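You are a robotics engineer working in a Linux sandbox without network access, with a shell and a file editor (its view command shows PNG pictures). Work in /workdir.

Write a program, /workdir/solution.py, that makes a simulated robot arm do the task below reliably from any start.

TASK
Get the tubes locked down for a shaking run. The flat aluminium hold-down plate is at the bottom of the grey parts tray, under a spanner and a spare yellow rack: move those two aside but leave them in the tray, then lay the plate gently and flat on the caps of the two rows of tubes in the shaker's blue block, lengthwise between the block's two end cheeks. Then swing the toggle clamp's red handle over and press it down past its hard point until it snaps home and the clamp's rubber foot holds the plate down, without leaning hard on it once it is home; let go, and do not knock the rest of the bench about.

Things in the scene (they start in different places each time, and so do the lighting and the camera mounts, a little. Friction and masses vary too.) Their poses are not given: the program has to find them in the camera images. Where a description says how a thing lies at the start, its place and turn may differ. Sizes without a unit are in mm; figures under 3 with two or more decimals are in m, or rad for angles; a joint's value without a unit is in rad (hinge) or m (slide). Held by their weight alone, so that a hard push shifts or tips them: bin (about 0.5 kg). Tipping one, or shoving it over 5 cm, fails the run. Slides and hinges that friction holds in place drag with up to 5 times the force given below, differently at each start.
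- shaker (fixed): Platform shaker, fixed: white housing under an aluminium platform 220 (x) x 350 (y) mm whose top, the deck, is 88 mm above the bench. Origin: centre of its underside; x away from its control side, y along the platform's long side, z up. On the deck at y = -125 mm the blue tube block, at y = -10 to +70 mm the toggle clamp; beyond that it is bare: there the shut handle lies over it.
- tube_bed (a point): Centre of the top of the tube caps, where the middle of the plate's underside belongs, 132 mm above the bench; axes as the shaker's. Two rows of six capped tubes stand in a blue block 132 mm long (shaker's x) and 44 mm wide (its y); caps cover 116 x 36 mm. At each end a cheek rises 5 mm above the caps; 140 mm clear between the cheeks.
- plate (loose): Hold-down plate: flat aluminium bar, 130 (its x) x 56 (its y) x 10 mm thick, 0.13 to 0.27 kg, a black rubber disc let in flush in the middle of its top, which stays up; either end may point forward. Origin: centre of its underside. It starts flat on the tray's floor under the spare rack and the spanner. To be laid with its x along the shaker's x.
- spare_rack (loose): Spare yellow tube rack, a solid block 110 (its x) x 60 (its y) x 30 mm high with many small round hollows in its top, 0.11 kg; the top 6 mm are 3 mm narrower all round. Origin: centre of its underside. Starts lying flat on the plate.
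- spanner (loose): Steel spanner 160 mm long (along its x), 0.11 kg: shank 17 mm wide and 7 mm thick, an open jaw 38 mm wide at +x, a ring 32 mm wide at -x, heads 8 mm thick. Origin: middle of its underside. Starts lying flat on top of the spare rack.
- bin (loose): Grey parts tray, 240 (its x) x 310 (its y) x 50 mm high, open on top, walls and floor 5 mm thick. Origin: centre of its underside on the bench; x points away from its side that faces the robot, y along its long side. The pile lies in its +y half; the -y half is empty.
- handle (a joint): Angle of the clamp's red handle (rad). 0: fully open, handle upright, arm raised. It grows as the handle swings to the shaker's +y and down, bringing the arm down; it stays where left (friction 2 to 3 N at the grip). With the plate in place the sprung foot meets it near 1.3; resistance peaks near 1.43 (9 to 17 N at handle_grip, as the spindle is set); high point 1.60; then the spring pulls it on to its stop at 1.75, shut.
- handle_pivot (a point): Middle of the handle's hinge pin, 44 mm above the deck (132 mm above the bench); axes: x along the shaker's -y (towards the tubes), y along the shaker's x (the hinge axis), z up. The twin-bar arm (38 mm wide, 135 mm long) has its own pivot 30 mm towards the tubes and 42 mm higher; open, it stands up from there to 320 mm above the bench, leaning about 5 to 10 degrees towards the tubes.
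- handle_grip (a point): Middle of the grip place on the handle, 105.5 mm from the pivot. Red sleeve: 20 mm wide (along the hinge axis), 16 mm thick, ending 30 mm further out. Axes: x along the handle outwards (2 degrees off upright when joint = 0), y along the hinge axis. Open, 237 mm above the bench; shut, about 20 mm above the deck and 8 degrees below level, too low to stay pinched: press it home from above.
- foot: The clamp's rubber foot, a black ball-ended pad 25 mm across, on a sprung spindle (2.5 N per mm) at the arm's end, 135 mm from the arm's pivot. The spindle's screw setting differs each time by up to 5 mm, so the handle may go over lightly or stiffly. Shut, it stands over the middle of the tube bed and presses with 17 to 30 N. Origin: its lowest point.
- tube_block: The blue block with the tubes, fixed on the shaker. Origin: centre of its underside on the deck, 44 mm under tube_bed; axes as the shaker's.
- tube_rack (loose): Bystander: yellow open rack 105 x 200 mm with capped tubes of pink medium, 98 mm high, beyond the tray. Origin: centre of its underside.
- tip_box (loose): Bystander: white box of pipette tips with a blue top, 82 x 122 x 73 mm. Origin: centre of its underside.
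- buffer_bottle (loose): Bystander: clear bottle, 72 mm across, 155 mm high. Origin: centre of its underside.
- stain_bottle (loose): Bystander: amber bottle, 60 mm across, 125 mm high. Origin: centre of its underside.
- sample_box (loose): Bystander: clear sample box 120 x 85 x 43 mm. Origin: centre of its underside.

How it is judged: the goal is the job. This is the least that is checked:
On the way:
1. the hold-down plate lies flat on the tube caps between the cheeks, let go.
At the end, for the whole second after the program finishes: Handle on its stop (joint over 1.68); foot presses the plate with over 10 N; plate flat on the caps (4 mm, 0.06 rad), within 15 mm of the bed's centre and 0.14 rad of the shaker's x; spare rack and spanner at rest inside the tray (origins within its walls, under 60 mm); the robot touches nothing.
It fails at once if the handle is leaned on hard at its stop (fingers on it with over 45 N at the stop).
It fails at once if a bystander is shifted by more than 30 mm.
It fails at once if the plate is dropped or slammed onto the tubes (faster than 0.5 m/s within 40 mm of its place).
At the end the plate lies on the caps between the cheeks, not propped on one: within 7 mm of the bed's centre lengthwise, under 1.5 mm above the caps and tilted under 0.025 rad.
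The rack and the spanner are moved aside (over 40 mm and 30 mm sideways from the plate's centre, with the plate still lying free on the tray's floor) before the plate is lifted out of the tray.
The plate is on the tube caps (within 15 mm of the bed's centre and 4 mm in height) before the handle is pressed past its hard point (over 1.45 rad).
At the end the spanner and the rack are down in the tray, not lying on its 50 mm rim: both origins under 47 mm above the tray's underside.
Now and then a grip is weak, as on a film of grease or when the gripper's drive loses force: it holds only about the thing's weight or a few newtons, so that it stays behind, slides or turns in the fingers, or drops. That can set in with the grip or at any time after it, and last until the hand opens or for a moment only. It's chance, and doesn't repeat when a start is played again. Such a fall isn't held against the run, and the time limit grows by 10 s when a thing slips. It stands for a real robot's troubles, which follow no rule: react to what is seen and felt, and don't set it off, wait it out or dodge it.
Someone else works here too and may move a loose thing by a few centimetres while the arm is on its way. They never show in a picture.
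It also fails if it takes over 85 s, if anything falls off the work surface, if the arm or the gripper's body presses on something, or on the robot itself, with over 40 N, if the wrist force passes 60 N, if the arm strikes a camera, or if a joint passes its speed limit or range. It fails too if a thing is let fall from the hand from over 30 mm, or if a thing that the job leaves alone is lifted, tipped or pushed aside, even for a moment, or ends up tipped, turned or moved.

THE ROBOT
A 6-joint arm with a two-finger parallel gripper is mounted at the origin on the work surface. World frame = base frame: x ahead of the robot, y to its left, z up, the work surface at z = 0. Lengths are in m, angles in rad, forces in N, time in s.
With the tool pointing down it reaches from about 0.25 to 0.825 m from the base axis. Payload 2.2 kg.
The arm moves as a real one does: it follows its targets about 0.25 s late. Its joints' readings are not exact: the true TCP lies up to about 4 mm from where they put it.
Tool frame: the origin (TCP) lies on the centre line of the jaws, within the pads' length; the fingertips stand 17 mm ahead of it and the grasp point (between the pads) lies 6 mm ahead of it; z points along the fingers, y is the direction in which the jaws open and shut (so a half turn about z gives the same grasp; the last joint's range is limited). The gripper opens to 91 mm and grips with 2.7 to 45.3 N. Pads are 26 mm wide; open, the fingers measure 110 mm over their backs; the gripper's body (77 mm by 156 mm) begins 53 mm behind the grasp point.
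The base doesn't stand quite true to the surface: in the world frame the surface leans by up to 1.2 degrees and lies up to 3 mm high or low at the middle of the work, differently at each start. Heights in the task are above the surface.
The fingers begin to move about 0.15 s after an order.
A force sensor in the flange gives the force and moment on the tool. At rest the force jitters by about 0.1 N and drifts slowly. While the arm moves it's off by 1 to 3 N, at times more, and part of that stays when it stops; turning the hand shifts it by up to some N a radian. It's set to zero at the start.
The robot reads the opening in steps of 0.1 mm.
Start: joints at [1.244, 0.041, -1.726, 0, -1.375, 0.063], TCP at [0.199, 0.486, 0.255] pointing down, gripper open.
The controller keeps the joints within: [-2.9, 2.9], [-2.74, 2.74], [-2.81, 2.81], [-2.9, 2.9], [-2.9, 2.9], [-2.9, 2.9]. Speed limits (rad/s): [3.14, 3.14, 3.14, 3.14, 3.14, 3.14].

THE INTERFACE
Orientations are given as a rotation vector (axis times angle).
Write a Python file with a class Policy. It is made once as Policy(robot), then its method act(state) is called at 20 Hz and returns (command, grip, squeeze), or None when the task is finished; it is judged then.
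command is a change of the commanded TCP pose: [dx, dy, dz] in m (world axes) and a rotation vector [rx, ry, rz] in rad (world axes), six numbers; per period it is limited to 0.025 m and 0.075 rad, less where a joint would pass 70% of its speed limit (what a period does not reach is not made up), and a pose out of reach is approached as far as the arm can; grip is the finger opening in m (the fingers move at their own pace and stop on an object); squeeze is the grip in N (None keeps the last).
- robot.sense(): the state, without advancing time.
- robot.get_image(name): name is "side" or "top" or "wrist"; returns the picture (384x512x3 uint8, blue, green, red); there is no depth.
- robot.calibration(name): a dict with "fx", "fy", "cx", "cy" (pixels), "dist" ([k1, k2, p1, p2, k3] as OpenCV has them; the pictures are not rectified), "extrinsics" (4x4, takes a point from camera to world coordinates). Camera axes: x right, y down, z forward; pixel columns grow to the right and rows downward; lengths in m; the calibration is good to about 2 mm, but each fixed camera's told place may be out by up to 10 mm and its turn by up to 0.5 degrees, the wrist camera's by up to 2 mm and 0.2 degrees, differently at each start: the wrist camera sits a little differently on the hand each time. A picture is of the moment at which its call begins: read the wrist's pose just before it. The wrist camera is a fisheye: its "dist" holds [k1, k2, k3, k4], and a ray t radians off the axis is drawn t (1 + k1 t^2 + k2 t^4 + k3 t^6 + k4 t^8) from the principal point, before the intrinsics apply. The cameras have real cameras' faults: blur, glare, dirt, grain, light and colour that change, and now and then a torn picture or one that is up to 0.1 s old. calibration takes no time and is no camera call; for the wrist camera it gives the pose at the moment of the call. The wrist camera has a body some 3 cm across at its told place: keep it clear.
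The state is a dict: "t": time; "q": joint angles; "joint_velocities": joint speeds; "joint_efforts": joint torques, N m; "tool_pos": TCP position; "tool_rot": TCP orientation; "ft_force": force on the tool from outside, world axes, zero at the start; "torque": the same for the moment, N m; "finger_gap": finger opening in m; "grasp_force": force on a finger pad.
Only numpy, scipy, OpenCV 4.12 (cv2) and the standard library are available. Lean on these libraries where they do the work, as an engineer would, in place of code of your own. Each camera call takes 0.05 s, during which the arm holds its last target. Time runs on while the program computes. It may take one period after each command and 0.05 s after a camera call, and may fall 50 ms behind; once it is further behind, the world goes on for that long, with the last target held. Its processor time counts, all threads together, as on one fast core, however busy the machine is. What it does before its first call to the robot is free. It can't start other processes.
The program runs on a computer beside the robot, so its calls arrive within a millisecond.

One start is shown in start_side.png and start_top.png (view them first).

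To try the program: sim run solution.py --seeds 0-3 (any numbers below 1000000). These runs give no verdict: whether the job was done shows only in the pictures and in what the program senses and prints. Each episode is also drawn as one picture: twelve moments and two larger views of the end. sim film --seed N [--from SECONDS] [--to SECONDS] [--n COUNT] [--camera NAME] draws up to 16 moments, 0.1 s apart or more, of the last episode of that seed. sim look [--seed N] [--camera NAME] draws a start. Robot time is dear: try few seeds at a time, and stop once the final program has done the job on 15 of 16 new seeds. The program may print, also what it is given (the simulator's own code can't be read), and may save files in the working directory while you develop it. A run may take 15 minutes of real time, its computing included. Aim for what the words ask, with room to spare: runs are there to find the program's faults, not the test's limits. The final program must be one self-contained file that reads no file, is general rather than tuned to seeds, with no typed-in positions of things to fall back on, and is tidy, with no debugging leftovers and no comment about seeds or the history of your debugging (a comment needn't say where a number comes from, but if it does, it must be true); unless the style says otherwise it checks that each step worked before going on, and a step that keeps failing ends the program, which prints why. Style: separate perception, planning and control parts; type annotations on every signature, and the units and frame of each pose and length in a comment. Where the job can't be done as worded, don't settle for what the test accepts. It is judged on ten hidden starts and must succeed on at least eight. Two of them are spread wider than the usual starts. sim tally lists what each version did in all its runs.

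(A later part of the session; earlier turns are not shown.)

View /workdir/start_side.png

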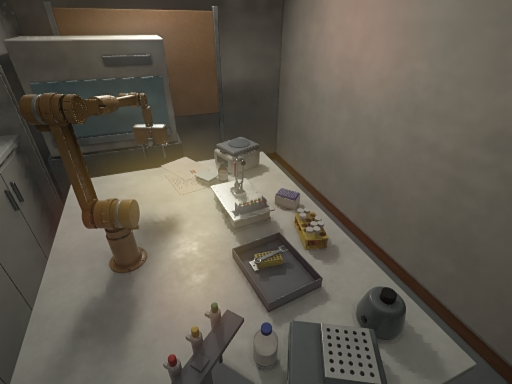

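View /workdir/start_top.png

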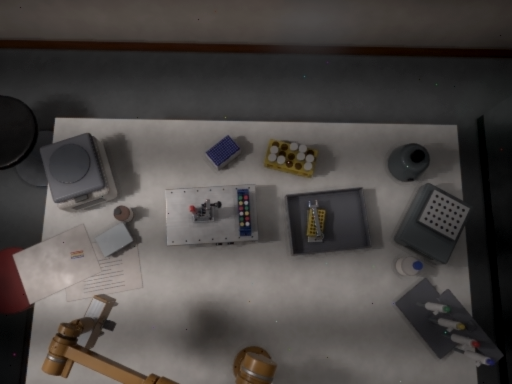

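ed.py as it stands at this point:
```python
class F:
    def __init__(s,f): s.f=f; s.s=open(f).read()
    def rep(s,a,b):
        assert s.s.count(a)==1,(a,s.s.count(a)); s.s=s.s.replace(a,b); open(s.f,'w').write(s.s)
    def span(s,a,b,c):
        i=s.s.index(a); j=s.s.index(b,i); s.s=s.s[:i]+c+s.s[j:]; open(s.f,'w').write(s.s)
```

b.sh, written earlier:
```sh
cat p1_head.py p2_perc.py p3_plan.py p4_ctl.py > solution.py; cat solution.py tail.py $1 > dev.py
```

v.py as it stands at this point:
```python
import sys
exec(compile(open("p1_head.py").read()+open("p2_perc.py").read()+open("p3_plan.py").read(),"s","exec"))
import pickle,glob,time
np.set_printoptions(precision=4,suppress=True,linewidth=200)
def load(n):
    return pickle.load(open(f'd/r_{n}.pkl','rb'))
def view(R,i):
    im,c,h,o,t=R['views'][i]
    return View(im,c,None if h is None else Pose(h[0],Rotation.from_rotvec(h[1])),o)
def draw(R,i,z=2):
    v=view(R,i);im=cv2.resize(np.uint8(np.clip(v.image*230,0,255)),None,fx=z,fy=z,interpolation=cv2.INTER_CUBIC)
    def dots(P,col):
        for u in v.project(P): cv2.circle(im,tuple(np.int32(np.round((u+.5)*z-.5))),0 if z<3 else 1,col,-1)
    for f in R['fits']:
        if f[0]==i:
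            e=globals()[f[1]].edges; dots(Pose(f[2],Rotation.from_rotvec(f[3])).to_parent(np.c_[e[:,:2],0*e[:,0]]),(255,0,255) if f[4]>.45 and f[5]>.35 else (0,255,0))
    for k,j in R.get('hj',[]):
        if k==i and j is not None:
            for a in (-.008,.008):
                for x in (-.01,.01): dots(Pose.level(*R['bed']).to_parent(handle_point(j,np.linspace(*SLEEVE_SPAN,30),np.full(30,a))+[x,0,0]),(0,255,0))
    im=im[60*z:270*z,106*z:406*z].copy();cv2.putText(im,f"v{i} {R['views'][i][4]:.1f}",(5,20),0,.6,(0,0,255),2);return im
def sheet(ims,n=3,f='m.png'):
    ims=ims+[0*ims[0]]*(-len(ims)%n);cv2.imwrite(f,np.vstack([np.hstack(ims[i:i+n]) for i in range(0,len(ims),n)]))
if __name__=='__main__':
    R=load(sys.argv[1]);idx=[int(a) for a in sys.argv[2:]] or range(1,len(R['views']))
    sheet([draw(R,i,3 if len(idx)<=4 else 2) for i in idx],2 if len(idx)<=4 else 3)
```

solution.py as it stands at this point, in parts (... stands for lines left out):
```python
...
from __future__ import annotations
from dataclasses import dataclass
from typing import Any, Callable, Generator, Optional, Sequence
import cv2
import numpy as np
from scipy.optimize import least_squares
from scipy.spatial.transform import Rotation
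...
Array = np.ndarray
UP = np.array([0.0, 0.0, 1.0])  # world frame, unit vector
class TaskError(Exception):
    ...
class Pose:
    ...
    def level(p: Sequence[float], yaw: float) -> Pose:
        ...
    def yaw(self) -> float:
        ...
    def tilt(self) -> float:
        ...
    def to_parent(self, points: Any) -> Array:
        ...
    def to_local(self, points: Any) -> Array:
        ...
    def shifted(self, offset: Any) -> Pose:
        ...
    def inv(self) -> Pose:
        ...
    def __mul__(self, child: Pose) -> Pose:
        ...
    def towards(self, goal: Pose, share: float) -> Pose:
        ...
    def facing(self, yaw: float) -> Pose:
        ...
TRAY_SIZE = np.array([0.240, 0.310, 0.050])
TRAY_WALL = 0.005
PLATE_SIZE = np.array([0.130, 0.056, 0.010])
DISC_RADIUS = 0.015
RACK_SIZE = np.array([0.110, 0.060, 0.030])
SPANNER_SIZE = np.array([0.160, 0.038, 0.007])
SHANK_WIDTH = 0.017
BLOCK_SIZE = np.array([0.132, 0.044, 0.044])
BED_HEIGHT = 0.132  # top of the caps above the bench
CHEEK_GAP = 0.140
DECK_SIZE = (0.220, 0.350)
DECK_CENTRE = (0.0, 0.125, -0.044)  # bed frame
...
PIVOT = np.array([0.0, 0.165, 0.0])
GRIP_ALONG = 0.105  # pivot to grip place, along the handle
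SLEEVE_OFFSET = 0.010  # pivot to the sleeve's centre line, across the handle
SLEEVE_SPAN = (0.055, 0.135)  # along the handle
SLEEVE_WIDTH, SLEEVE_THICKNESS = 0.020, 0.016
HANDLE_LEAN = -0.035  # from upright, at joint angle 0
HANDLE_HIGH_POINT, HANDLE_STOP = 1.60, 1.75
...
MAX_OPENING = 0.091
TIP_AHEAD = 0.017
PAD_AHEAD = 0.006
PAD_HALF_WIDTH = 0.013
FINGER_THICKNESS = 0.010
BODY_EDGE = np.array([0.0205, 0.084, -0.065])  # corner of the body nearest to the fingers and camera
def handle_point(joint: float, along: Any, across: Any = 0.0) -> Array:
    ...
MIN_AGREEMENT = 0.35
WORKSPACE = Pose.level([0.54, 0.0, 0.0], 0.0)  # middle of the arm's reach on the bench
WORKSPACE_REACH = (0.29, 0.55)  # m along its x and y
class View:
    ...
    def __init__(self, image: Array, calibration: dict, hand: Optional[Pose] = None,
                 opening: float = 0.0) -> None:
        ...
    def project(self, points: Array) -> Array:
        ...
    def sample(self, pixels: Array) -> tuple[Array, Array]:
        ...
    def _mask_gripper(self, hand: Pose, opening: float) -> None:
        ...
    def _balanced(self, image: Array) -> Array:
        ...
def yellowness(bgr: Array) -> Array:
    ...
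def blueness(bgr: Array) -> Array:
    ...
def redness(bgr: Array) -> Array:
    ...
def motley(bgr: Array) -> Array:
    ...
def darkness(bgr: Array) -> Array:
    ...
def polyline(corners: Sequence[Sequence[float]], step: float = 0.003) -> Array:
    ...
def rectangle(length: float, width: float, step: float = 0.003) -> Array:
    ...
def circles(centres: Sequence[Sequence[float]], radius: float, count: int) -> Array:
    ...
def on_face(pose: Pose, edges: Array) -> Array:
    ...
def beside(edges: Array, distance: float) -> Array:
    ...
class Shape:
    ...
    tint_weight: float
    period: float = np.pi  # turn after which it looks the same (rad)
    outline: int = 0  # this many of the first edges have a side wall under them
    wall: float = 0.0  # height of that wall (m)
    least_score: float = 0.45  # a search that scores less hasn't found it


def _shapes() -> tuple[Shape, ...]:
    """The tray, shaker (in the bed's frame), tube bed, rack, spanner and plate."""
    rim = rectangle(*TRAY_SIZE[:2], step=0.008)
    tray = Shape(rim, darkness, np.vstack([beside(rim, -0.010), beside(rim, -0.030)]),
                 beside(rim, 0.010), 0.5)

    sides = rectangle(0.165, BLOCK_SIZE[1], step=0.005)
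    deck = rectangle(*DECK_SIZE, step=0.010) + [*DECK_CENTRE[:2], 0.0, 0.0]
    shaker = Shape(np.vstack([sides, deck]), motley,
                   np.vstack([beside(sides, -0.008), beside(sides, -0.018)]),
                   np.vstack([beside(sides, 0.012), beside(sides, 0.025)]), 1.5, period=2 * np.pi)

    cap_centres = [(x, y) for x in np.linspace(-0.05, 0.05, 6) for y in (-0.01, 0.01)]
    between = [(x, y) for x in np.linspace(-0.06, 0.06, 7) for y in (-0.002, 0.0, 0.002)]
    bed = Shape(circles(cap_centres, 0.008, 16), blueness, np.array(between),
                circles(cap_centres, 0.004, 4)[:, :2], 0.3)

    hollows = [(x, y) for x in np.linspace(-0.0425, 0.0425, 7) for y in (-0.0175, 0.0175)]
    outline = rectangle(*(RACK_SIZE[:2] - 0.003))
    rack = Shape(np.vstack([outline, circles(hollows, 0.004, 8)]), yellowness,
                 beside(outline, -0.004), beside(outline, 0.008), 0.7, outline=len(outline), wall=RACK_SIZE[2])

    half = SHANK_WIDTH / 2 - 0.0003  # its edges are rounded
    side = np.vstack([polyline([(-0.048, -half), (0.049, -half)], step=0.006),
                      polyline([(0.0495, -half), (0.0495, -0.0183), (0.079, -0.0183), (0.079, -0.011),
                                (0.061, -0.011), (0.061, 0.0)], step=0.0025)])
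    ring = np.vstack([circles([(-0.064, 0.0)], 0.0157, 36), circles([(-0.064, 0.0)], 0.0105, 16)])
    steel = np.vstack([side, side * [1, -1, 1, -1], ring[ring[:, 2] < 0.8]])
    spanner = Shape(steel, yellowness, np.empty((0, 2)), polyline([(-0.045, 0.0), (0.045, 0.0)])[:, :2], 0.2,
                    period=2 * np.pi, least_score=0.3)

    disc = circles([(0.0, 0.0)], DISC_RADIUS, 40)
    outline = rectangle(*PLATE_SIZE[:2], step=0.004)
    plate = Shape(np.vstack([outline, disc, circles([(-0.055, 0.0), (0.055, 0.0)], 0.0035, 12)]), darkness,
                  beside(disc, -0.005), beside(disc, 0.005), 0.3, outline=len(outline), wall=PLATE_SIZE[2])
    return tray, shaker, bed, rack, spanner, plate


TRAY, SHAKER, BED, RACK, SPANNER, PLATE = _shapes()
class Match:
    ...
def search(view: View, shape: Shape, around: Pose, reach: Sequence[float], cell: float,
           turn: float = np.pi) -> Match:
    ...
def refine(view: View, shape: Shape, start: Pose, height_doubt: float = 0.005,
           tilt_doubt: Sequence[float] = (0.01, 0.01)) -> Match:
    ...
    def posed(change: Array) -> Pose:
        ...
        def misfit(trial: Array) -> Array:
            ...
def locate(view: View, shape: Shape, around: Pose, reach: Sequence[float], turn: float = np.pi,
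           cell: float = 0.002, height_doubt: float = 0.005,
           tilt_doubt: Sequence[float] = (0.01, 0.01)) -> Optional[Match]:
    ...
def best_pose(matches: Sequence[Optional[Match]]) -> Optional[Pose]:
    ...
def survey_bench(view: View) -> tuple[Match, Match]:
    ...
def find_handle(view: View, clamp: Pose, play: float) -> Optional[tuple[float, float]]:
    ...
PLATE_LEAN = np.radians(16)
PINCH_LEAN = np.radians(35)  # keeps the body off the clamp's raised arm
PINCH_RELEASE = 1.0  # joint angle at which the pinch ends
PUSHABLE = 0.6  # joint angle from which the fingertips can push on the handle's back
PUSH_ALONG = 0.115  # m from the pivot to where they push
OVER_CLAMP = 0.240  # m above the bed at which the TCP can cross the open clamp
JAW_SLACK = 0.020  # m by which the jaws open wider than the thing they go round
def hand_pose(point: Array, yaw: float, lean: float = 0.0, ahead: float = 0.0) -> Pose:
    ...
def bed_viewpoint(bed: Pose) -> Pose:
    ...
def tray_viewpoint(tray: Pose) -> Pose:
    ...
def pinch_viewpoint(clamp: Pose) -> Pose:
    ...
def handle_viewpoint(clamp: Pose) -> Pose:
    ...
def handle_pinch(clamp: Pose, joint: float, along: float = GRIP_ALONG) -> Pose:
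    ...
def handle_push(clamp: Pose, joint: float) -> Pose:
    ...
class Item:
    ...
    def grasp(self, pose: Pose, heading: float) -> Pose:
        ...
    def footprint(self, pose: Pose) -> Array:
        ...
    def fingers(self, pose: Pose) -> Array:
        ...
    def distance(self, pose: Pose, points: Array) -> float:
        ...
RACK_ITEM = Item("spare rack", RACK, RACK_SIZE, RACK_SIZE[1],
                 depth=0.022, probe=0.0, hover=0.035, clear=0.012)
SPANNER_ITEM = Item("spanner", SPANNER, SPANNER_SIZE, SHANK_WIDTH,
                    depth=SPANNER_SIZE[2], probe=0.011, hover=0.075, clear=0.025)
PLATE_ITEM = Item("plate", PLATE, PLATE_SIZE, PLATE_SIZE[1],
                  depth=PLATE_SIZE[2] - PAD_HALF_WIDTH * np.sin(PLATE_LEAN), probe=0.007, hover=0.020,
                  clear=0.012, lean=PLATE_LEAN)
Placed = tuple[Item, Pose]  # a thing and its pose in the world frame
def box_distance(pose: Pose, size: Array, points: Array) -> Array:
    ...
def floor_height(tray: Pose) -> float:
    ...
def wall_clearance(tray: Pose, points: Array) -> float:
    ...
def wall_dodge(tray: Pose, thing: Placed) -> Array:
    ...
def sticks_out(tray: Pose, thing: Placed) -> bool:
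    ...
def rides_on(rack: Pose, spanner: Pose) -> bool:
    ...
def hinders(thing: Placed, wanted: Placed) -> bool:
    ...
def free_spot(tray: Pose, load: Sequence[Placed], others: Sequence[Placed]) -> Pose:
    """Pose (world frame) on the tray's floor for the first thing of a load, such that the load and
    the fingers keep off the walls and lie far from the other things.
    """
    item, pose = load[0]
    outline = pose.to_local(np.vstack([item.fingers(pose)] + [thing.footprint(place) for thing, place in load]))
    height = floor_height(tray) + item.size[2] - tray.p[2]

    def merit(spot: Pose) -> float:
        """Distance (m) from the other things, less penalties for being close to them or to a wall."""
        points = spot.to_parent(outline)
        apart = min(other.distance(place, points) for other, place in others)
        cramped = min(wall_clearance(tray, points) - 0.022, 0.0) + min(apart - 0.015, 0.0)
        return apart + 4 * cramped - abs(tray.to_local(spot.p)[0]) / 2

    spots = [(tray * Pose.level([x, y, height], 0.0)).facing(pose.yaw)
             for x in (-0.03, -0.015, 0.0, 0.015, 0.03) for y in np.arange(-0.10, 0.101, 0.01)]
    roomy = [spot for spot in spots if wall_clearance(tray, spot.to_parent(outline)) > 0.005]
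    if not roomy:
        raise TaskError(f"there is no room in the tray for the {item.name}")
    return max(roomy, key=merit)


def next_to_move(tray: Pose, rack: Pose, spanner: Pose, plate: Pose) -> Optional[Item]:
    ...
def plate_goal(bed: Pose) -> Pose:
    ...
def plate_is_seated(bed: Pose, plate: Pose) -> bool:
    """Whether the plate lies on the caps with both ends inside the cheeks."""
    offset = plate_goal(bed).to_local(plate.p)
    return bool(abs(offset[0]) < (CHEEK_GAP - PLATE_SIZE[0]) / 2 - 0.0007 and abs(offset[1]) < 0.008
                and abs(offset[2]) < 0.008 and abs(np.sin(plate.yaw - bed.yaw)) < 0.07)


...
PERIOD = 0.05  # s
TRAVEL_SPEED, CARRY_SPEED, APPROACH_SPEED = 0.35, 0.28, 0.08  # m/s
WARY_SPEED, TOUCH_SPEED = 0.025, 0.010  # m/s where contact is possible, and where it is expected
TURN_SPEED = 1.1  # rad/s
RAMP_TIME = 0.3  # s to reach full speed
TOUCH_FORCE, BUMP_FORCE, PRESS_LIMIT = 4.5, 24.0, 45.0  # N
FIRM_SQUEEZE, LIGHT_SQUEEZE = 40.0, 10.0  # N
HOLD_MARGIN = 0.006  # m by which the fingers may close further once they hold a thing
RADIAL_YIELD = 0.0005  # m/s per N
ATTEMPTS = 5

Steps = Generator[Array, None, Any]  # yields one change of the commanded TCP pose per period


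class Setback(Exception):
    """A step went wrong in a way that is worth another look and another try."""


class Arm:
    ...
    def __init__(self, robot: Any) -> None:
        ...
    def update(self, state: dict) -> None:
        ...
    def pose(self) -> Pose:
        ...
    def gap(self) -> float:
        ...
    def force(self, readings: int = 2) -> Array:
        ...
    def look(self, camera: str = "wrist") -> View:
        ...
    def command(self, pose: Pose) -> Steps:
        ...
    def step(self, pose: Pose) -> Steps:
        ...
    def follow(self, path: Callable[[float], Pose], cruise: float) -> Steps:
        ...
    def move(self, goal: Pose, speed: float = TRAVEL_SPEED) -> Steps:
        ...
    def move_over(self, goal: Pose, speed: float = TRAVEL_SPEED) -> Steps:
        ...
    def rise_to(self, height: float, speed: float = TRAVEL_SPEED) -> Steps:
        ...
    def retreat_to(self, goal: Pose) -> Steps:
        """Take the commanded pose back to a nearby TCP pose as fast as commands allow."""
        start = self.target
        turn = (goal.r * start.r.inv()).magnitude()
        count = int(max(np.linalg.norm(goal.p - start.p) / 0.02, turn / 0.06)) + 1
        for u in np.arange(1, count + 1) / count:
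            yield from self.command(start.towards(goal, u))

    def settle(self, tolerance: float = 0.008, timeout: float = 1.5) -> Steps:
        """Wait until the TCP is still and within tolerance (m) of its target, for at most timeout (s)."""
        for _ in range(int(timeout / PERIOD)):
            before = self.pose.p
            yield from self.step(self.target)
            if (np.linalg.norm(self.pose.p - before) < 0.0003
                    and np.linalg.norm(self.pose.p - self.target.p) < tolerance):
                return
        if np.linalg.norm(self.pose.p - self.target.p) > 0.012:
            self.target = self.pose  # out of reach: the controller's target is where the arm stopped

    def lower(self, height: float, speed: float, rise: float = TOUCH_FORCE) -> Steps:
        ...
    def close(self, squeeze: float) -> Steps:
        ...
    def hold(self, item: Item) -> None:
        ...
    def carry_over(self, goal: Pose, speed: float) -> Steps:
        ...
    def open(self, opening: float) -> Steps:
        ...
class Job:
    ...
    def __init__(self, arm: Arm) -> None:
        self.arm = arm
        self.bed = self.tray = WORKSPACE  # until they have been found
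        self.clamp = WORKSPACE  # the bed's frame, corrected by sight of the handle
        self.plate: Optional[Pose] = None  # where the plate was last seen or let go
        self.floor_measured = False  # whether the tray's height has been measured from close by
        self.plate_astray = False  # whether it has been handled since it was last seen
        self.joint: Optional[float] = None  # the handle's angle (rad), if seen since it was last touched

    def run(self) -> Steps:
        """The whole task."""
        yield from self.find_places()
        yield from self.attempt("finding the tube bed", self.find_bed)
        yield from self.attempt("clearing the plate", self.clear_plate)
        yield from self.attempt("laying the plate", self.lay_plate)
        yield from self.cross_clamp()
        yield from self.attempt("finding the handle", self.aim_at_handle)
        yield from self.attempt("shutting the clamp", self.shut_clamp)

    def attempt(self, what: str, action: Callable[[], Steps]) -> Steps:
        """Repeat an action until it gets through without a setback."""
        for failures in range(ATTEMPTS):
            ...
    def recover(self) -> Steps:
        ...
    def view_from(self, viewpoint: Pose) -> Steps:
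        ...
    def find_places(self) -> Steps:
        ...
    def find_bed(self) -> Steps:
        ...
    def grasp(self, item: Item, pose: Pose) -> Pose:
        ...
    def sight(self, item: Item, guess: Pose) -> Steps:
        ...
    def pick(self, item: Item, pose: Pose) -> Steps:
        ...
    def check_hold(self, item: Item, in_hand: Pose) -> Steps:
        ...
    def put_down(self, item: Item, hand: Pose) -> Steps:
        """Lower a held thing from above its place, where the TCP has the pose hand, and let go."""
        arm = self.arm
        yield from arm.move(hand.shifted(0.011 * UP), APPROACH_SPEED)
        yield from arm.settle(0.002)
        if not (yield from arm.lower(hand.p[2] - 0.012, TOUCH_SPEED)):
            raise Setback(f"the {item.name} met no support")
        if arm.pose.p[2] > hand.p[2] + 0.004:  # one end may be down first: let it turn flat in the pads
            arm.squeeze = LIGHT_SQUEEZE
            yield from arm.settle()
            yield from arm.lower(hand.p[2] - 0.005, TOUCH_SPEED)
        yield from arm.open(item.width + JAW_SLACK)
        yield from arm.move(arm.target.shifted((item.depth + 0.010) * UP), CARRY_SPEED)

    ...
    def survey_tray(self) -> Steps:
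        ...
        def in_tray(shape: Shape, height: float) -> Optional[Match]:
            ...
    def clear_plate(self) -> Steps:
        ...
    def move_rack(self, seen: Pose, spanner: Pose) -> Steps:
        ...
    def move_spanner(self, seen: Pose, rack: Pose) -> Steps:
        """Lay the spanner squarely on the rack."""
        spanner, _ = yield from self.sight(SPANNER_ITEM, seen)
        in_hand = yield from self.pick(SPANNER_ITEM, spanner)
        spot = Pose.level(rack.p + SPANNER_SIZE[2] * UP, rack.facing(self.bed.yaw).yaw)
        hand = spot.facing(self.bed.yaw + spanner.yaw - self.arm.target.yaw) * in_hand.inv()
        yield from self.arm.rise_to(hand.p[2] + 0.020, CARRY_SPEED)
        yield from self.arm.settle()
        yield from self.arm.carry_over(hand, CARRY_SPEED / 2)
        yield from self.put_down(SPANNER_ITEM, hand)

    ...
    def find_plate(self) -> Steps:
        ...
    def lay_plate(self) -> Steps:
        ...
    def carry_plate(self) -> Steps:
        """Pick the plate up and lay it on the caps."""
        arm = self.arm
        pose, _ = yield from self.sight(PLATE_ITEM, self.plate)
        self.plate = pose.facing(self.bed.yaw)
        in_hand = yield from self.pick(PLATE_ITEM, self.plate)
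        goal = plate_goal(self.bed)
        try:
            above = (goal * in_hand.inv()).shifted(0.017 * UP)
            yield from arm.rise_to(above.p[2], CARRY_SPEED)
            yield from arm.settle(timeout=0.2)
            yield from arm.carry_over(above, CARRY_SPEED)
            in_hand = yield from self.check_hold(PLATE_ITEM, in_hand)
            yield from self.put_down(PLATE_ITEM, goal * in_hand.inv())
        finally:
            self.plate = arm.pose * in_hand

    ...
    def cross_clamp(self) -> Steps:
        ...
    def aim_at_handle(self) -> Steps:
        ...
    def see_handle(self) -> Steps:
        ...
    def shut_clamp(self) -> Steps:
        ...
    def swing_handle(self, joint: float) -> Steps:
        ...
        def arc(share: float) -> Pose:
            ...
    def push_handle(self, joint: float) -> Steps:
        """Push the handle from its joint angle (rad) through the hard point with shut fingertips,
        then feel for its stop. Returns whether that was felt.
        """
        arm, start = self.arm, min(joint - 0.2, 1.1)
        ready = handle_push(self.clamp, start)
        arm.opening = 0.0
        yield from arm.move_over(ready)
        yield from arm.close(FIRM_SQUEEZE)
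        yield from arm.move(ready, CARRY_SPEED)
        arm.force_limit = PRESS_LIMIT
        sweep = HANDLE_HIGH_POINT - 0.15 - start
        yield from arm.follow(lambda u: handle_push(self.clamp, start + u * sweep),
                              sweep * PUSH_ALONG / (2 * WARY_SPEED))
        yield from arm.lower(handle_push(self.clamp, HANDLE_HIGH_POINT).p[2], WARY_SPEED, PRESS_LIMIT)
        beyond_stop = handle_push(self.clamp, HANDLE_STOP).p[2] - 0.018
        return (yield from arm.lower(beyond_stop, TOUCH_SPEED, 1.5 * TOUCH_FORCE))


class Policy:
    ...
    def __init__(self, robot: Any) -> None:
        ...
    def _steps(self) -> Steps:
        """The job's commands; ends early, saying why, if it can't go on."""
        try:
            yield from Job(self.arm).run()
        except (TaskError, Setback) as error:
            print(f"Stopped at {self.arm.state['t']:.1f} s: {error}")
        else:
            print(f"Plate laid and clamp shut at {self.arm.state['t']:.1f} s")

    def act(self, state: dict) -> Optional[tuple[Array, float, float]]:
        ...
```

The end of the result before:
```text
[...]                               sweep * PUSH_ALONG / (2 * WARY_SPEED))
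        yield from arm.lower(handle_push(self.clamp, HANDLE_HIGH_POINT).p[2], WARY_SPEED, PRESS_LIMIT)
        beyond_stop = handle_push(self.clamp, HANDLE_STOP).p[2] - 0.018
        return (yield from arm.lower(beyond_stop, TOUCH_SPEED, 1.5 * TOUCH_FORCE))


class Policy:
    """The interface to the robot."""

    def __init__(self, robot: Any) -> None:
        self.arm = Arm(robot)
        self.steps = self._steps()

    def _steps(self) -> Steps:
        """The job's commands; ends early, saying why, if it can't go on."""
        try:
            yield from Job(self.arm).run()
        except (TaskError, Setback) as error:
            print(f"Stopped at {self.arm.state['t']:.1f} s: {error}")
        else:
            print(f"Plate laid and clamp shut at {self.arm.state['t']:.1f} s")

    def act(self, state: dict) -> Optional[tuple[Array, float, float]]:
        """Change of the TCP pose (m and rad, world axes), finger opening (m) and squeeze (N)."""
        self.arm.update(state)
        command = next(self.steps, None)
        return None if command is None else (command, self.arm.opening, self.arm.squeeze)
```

```bash
cd /workdir; cat > t6.py <<'E'
from v import *
L=np.vstack([np.array(pickle.load(open(f,'rb'))['log']) for f in glob.glob('d/r_*')[:6]])[::10]
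q=L[:,12:18]
def fk(p,q):
    Rz=lambda a:Rotation.from_euler('z',a);Ry=lambda a:Rotation.from_euler('y',a)
    r1=Rz(q[:,0]);r2=r1*Ry(q[:,1]);r3=r2*Ry(-q[:,2]);r5=r3*Rz(q[:,3]*p[7])*Ry(-q[:,4])
    return r1.apply([p[0],0,p[1]])+r2.apply([p[2],0,p[3]])+r3.apply([p[4],0,p[5]])+r5.apply([0,0,p[6]])
for s in (1,-1):
    r=least_squares(lambda p:(fk([*p,s],q)-L[:,1:4]).ravel(),[0,.3,0,.4,0,.4,.25]);print(r.x,np.abs(r.fun).max())
print(q.min(0),q.max(0))
for f in sorted(glob.glob('d/r_*')):
    R=pickle.load(open(f,'rb'));v=view(R,0);fs={}
    for x in R['fits']: fs.setdefault(x[1],x)
    P=lambda x:Pose.level(x[2],Pose(x[2],Rotation.from_rotvec(x[3])).yaw)
    T=P(fs['TRAY']);b=P(fs['BED'])
    t=refine(v,TRAY,search(v,TRAY,T,(.06,.06),.003,.2).pose,.001).pose
    k=search(v,RACK,Pose.level(t.to_parent([0,.06,-.005]),t.yaw),(.07,.07),.002,.7).pose
    sb=search(v,SHAKER,b.shifted(-.033*UP),(.04,.04),.003,.1).pose
    print(f,'rack in tray top',(t.to_local(k.p)[:2]*1e3).round(),'wrist',(T.to_local(fs['RACK'][2])[:2]*1e3).round(),'tray-bed diff',((T.p-t.p-b.p+sb.p)[:2]*1e3).round(),'plate in bed',(b.to_local([x for x in R['fits'] if x[1]=='PLATE' and x[5]>.9][0][2])[:2]*1e3).round())
E
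OMP_NUM_THREADS=1 python3 t6.py; sim tally | tail -4
```

```text
[-0.0066  0.2869 -0.0165  0.4105  0.0176  0.5449  0.3162] 0.0341347047601923
[ 0.0138 -0.1371 -0.0068  0.1745 -0.236   0.4702 -0.0905] 0.16102642592881605
[-0.5479 -0.3435 -2.2458 -0.5171 -1.979  -0.7194] [ 1.2436  0.7386 -1.0119  0.2306 -0.5647  2.533 ]
d/r_17594.pkl rack in tray top [-10.  70.] wrist [-10.  68.] tray-bed diff [-10.   7.] plate in bed [ -22. -211.]
d/r_23971.pkl rack in tray top [-26.  68.] wrist [-25.  66.] tray-bed diff [-10.   5.] plate in bed [-140. -284.]
d/r_26891.pkl rack in tray top [-20.  78.] wrist [-12.  83.] tray-bed diff [-8. -1.] plate in bed [  38. -316.]
d/r_28844.pkl rack in tray top [20. 50.] wrist [18. 49.] tray-bed diff [-3.  5.] plate in bed [ -11. -337.]
d/r_29776.pkl rack in tray top [ 8. 62.] wrist [ 6. 61.] tray-bed diff [7. 4.] plate in bed [  29. -282.]
d/r_31952.pkl rack in tray top [10. 66.] wrist [ 8. 64.] tray-bed diff [-3.  4.] plate in bed [ -29. -168.]
d/r_33363.pkl rack in tray top [18. 68.] wrist [13. 66.] tray-bed diff [10.  2.] plate in bed [ 149. -172.]
d/r_4067.pkl rack in tray top [ 8. 54.] wrist [ 7. 54.] tray-bed diff [-3.  2.] plate in bed [ -43. -183.]
d/r_47362.pkl rack in tray top [-22.  60.] wrist [-23.  59.] tray-bed diff [2. 4.] plate in bed [ -27. -365.]
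d/r_47666.pkl rack in tray top [24. 64.] wrist [22. 63.] tray-bed diff [-6.  3.] plate in bed [  82. -206.]
d/r_57910.pkl rack in tray top [ 2. 54.] wrist [ 0. 55.] tray-bed diff [2. 0.] plate in bed [ -42. -248.]
d/r_58092.pkl rack in tray top [-4. 56.] wrist [-7. 59.] tray-bed diff [-12.   3.] plate in bed [   8. -205.]
d/r_58095.pkl rack in tray top [ 8. 70.] wrist [12. 74.] tray-bed diff [5. 2.] plate in bed [  69. -201.]
d/r_58511.pkl rack in tray top [12. 56.] wrist [11. 57.] tray-bed diff [0. 2.] plate in bed [ 108. -253.]
d/r_58846.pkl rack in tray top [ 0. 54.] wrist [-2. 54.] tray-bed diff [ 1. -1.] plate in bed [  21. -308.]
d/r_58963.pkl rack in tray top [ 4. 54.] wrist [ 5. 63.] tray-bed diff [-8. -8.] plate in bed [  10. -170.]
d/r_66409.pkl rack in tray top [16. 78.] wrist [15. 76.] tray-bed diff [3. 4.] plate in bed [  -4. -319.]
d/r_72857.pkl rack in tray top [ 2. 44.] wrist [10. 53.] tray-bed diff [-10.  -6.] plate in bed [  -5. -234.]
version 7, dev.py: 7 runs, on seeds 0-4,8,11; peak wrist force 29 N, highest fall 118 mm, largest shift of a thing to be left alone 0 mm
version 8, dev.py: 4 runs, on seeds 0,5-7; peak wrist force 23 N, highest fall 0 mm, largest shift of a thing to be left alone 0 mm
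version 9, dev.py: 8 runs, on seeds 100-107; peak wrist force 23 N, highest fall 1 mm, largest shift of a thing to be left alone 0 mm
The program as it stands hasn't run.
```

```bash
cd /workdir; python3 - <<'E'
from ed import F
f=F('p4_ctl.py')
f.span("    def settle","    def lower",'''    def pause(self, duration: float) -> Steps:
        """Hold the commanded pose for a time (s)."""
        for _ in range(round(duration / PERIOD)):
            yield from self.step(self.target)

    def settle(self, tolerance: float = 0.008) -> Steps:
        """Wait until the TCP is still and within tolerance (m) of its target, for 1.5 s at most."""
        for _ in range(round(1.5 / PERIOD)):
            before = self.pose.p
            yield from self.step(self.target)
            error = np.linalg.norm(self.pose.p - self.target.p)
            if np.linalg.norm(self.pose.p - before) < 0.0003 and error < tolerance:
                return
        if error > 0.005 and np.linalg.norm(self.force() - self.unloaded) < 2 * TOUCH_FORCE:
            self.target = self.pose  # nothing holds the arm back, so the controller cut a command short

''')
f.rep("arm.settle(timeout=0.2)","arm.pause(0.2)")
f.rep('''        if not (yield from arm.lower(hand.p[2] - 0.012, TOUCH_SPEED)):
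            raise Setback(f"the {item.name} met no support")
''','''        yield from arm.lower(hand.p[2] - 0.012, TOUCH_SPEED)
''')
f.rep('''where the TCP has the pose hand, and let go."""''','''where the TCP has the pose hand, until it
        is felt to rest, and let go. The caller then looks at how it lies.
        """''')
f.rep('''        spot = Pose.level(rack.p + SPANNER_SIZE[2] * UP, rack.facing(self.bed.yaw).yaw)
        hand = spot.facing(self.bed.yaw + spanner.yaw - self.arm.target.yaw) * in_hand.inv()
''','''        spot = Pose.level(rack.p + SPANNER_SIZE[2] * UP, rack.yaw)
        hand = spot.facing(self.bed.yaw + in_hand.yaw) * in_hand.inv()  # keeps the camera facing out
''')
f.rep("self.plate_astray = False  # whether it has been handled since it was last seen","self.plate_astray = False  # whether the plate has been handled since it was freed")
f.rep('''        yield from self.attempt("shutting the clamp", self.shut_clamp)
''','''        yield from self.attempt("shutting the clamp", self.shut_clamp)
        along, across, _ = 1000 * self.bed.to_local(self.plate.p)
        print(f"Done at {self.arm.state['t']:.1f} s: plate seen {along:.1f} mm along and {across:.1f} mm across "
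              f"from the bed's centre, handle felt at its stop and seen at {self.joint:.2f} rad")
''')
f.rep('''        else:
            print(f"Plate laid and clamp shut at {self.arm.state['t']:.1f} s")
''','')
f.rep("Steps = Generator[Array, None, Any]  # yields one change of the commanded TCP pose per period","# Yields one change of the commanded TCP pose per period: shift (m) and rotation vector (rad), world axes.\nSteps = Generator[Array, None, Any]")
f.rep("self.plate: Optional[Pose] = None  # where the plate was last seen or let go","self.plate: Optional[Pose] = None  # where the plate was last seen or let go (world frame)")
f.rep("self.bed = self.tray = WORKSPACE  # until they have been found","self.bed = self.tray = WORKSPACE  # world frame; placeholders until find_places has run")
f.rep("arm, start = self.arm, min(joint - 0.2, 1.1)","arm, start = self.arm, min(joint - 0.2, 1.1)  # the push starts short of the handle")
f=F('p3_plan.py')
f.rep('''    spots = [(tray''','''    span = TRAY_SIZE[1] / 2 - BODY_EDGE[1] - 0.004  # keeps the gripper's body from things beside the tray
    spots = [(tray''')
f.rep("np.arange(-0.10, 0.101, 0.01)","np.linspace(-span, span, 15)")
f.rep("/ 2 - 0.0007 and","/ 2 - 0.0012 and")
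f=F('p2_perc.py')
f.rep('''def _shapes() -> tuple[Shape, ...]:
    """The tray, shaker (in the bed's frame), tube bed, rack, spanner and plate."""''','''def _shapes() -> tuple[Shape, ...]:
    """The tray, shaker (in the bed's frame), tube bed, rack, spanner and plate; lengths in m."""''')
E
cat > inj2.py <<'E'
_I={'done':False,'until':-1,'shift':False}
def _key():
    c=_REC['views'][0][1]['extrinsics']; return int(abs(c[0,3]*1e7+c[1,3]*1e9)%100000)
_cp=Job.carry_plate
def _c(self):
    if not _I['shift'] and _key()==28844: _I['shift']=True; self.plate=self.plate.shifted([.02,-.025,0])
    yield from _cp(self)
Job.carry_plate=_c
_a2=Policy.act
def _a3(self,st):
    r=_a2(self,st)
    if r is None: return r
    a=self.arm
    if a.force_limit==PRESS_LIMIT and not _I['done']:
        _I['done']=True;_I['from']=st['t']+(.75 if _key()==28844 else .2);_I['until']=st['t']+3;print('inject',st['t'])
    if _I['done'] and _I['from']<=st['t']<=_I['until'] and r[1]==0: return r[0],.026,r[2]
    return r
Policy.act=_a3
E
sh b.sh inj2.py; sim run dev.py --seeds 101,106; awk 'length>120' solution.py; python3 -m pyflakes solution.py 2>&1 | head; wc -l solution.py
```

```text
seed 101: ran (69.17 s, 1.57 s of it while the program computed)
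  peaks (forces smoothed over 0.04 s; joint_speed as a share of its limit): {'wrist_N': 17.85, 'joint_speed': 0.47}
  printed:
    22.0 s, laying the plate: the plate isn't where it was
    seated False [ -12.3 -336.6 -127.5] 0.01
    seated True [ 2.   1.  -0.9] -0.002
    inject 46.4833
    handle [0.07, 0.3, 0.82, 1.8]
    Done at 67.7 s: plate seen 2.0 mm along and 1.0 mm across from the bed's centre, handle felt at its stop and seen at 1.80 rad
    d/r_28844.pkl
seed 106: ran (62.62 s, 0.97 s of it while the program computed)
  peaks (forces smoothed over 0.04 s; joint_speed as a share of its limit): {'wrist_N': 19.89, 'joint_speed': 0.46}
  printed:
    seated True [ 2.1  0.9 -0. ] 0.002
    inject 40.1667
    handle [-0.0, -0.03, 0.8, 1.87]
    Done at 61.2 s: plate seen 2.1 mm along and 0.9 mm across from the bed's centre, handle felt at its stop and seen at 1.87 rad
    d/r_72857.pkl
seed 101 drawn, picture: /workdir/pics/film_33_101.png
seed 106 drawn, picture: /workdir/pics/film_33_106.png
2 run
1262 solution.py
```

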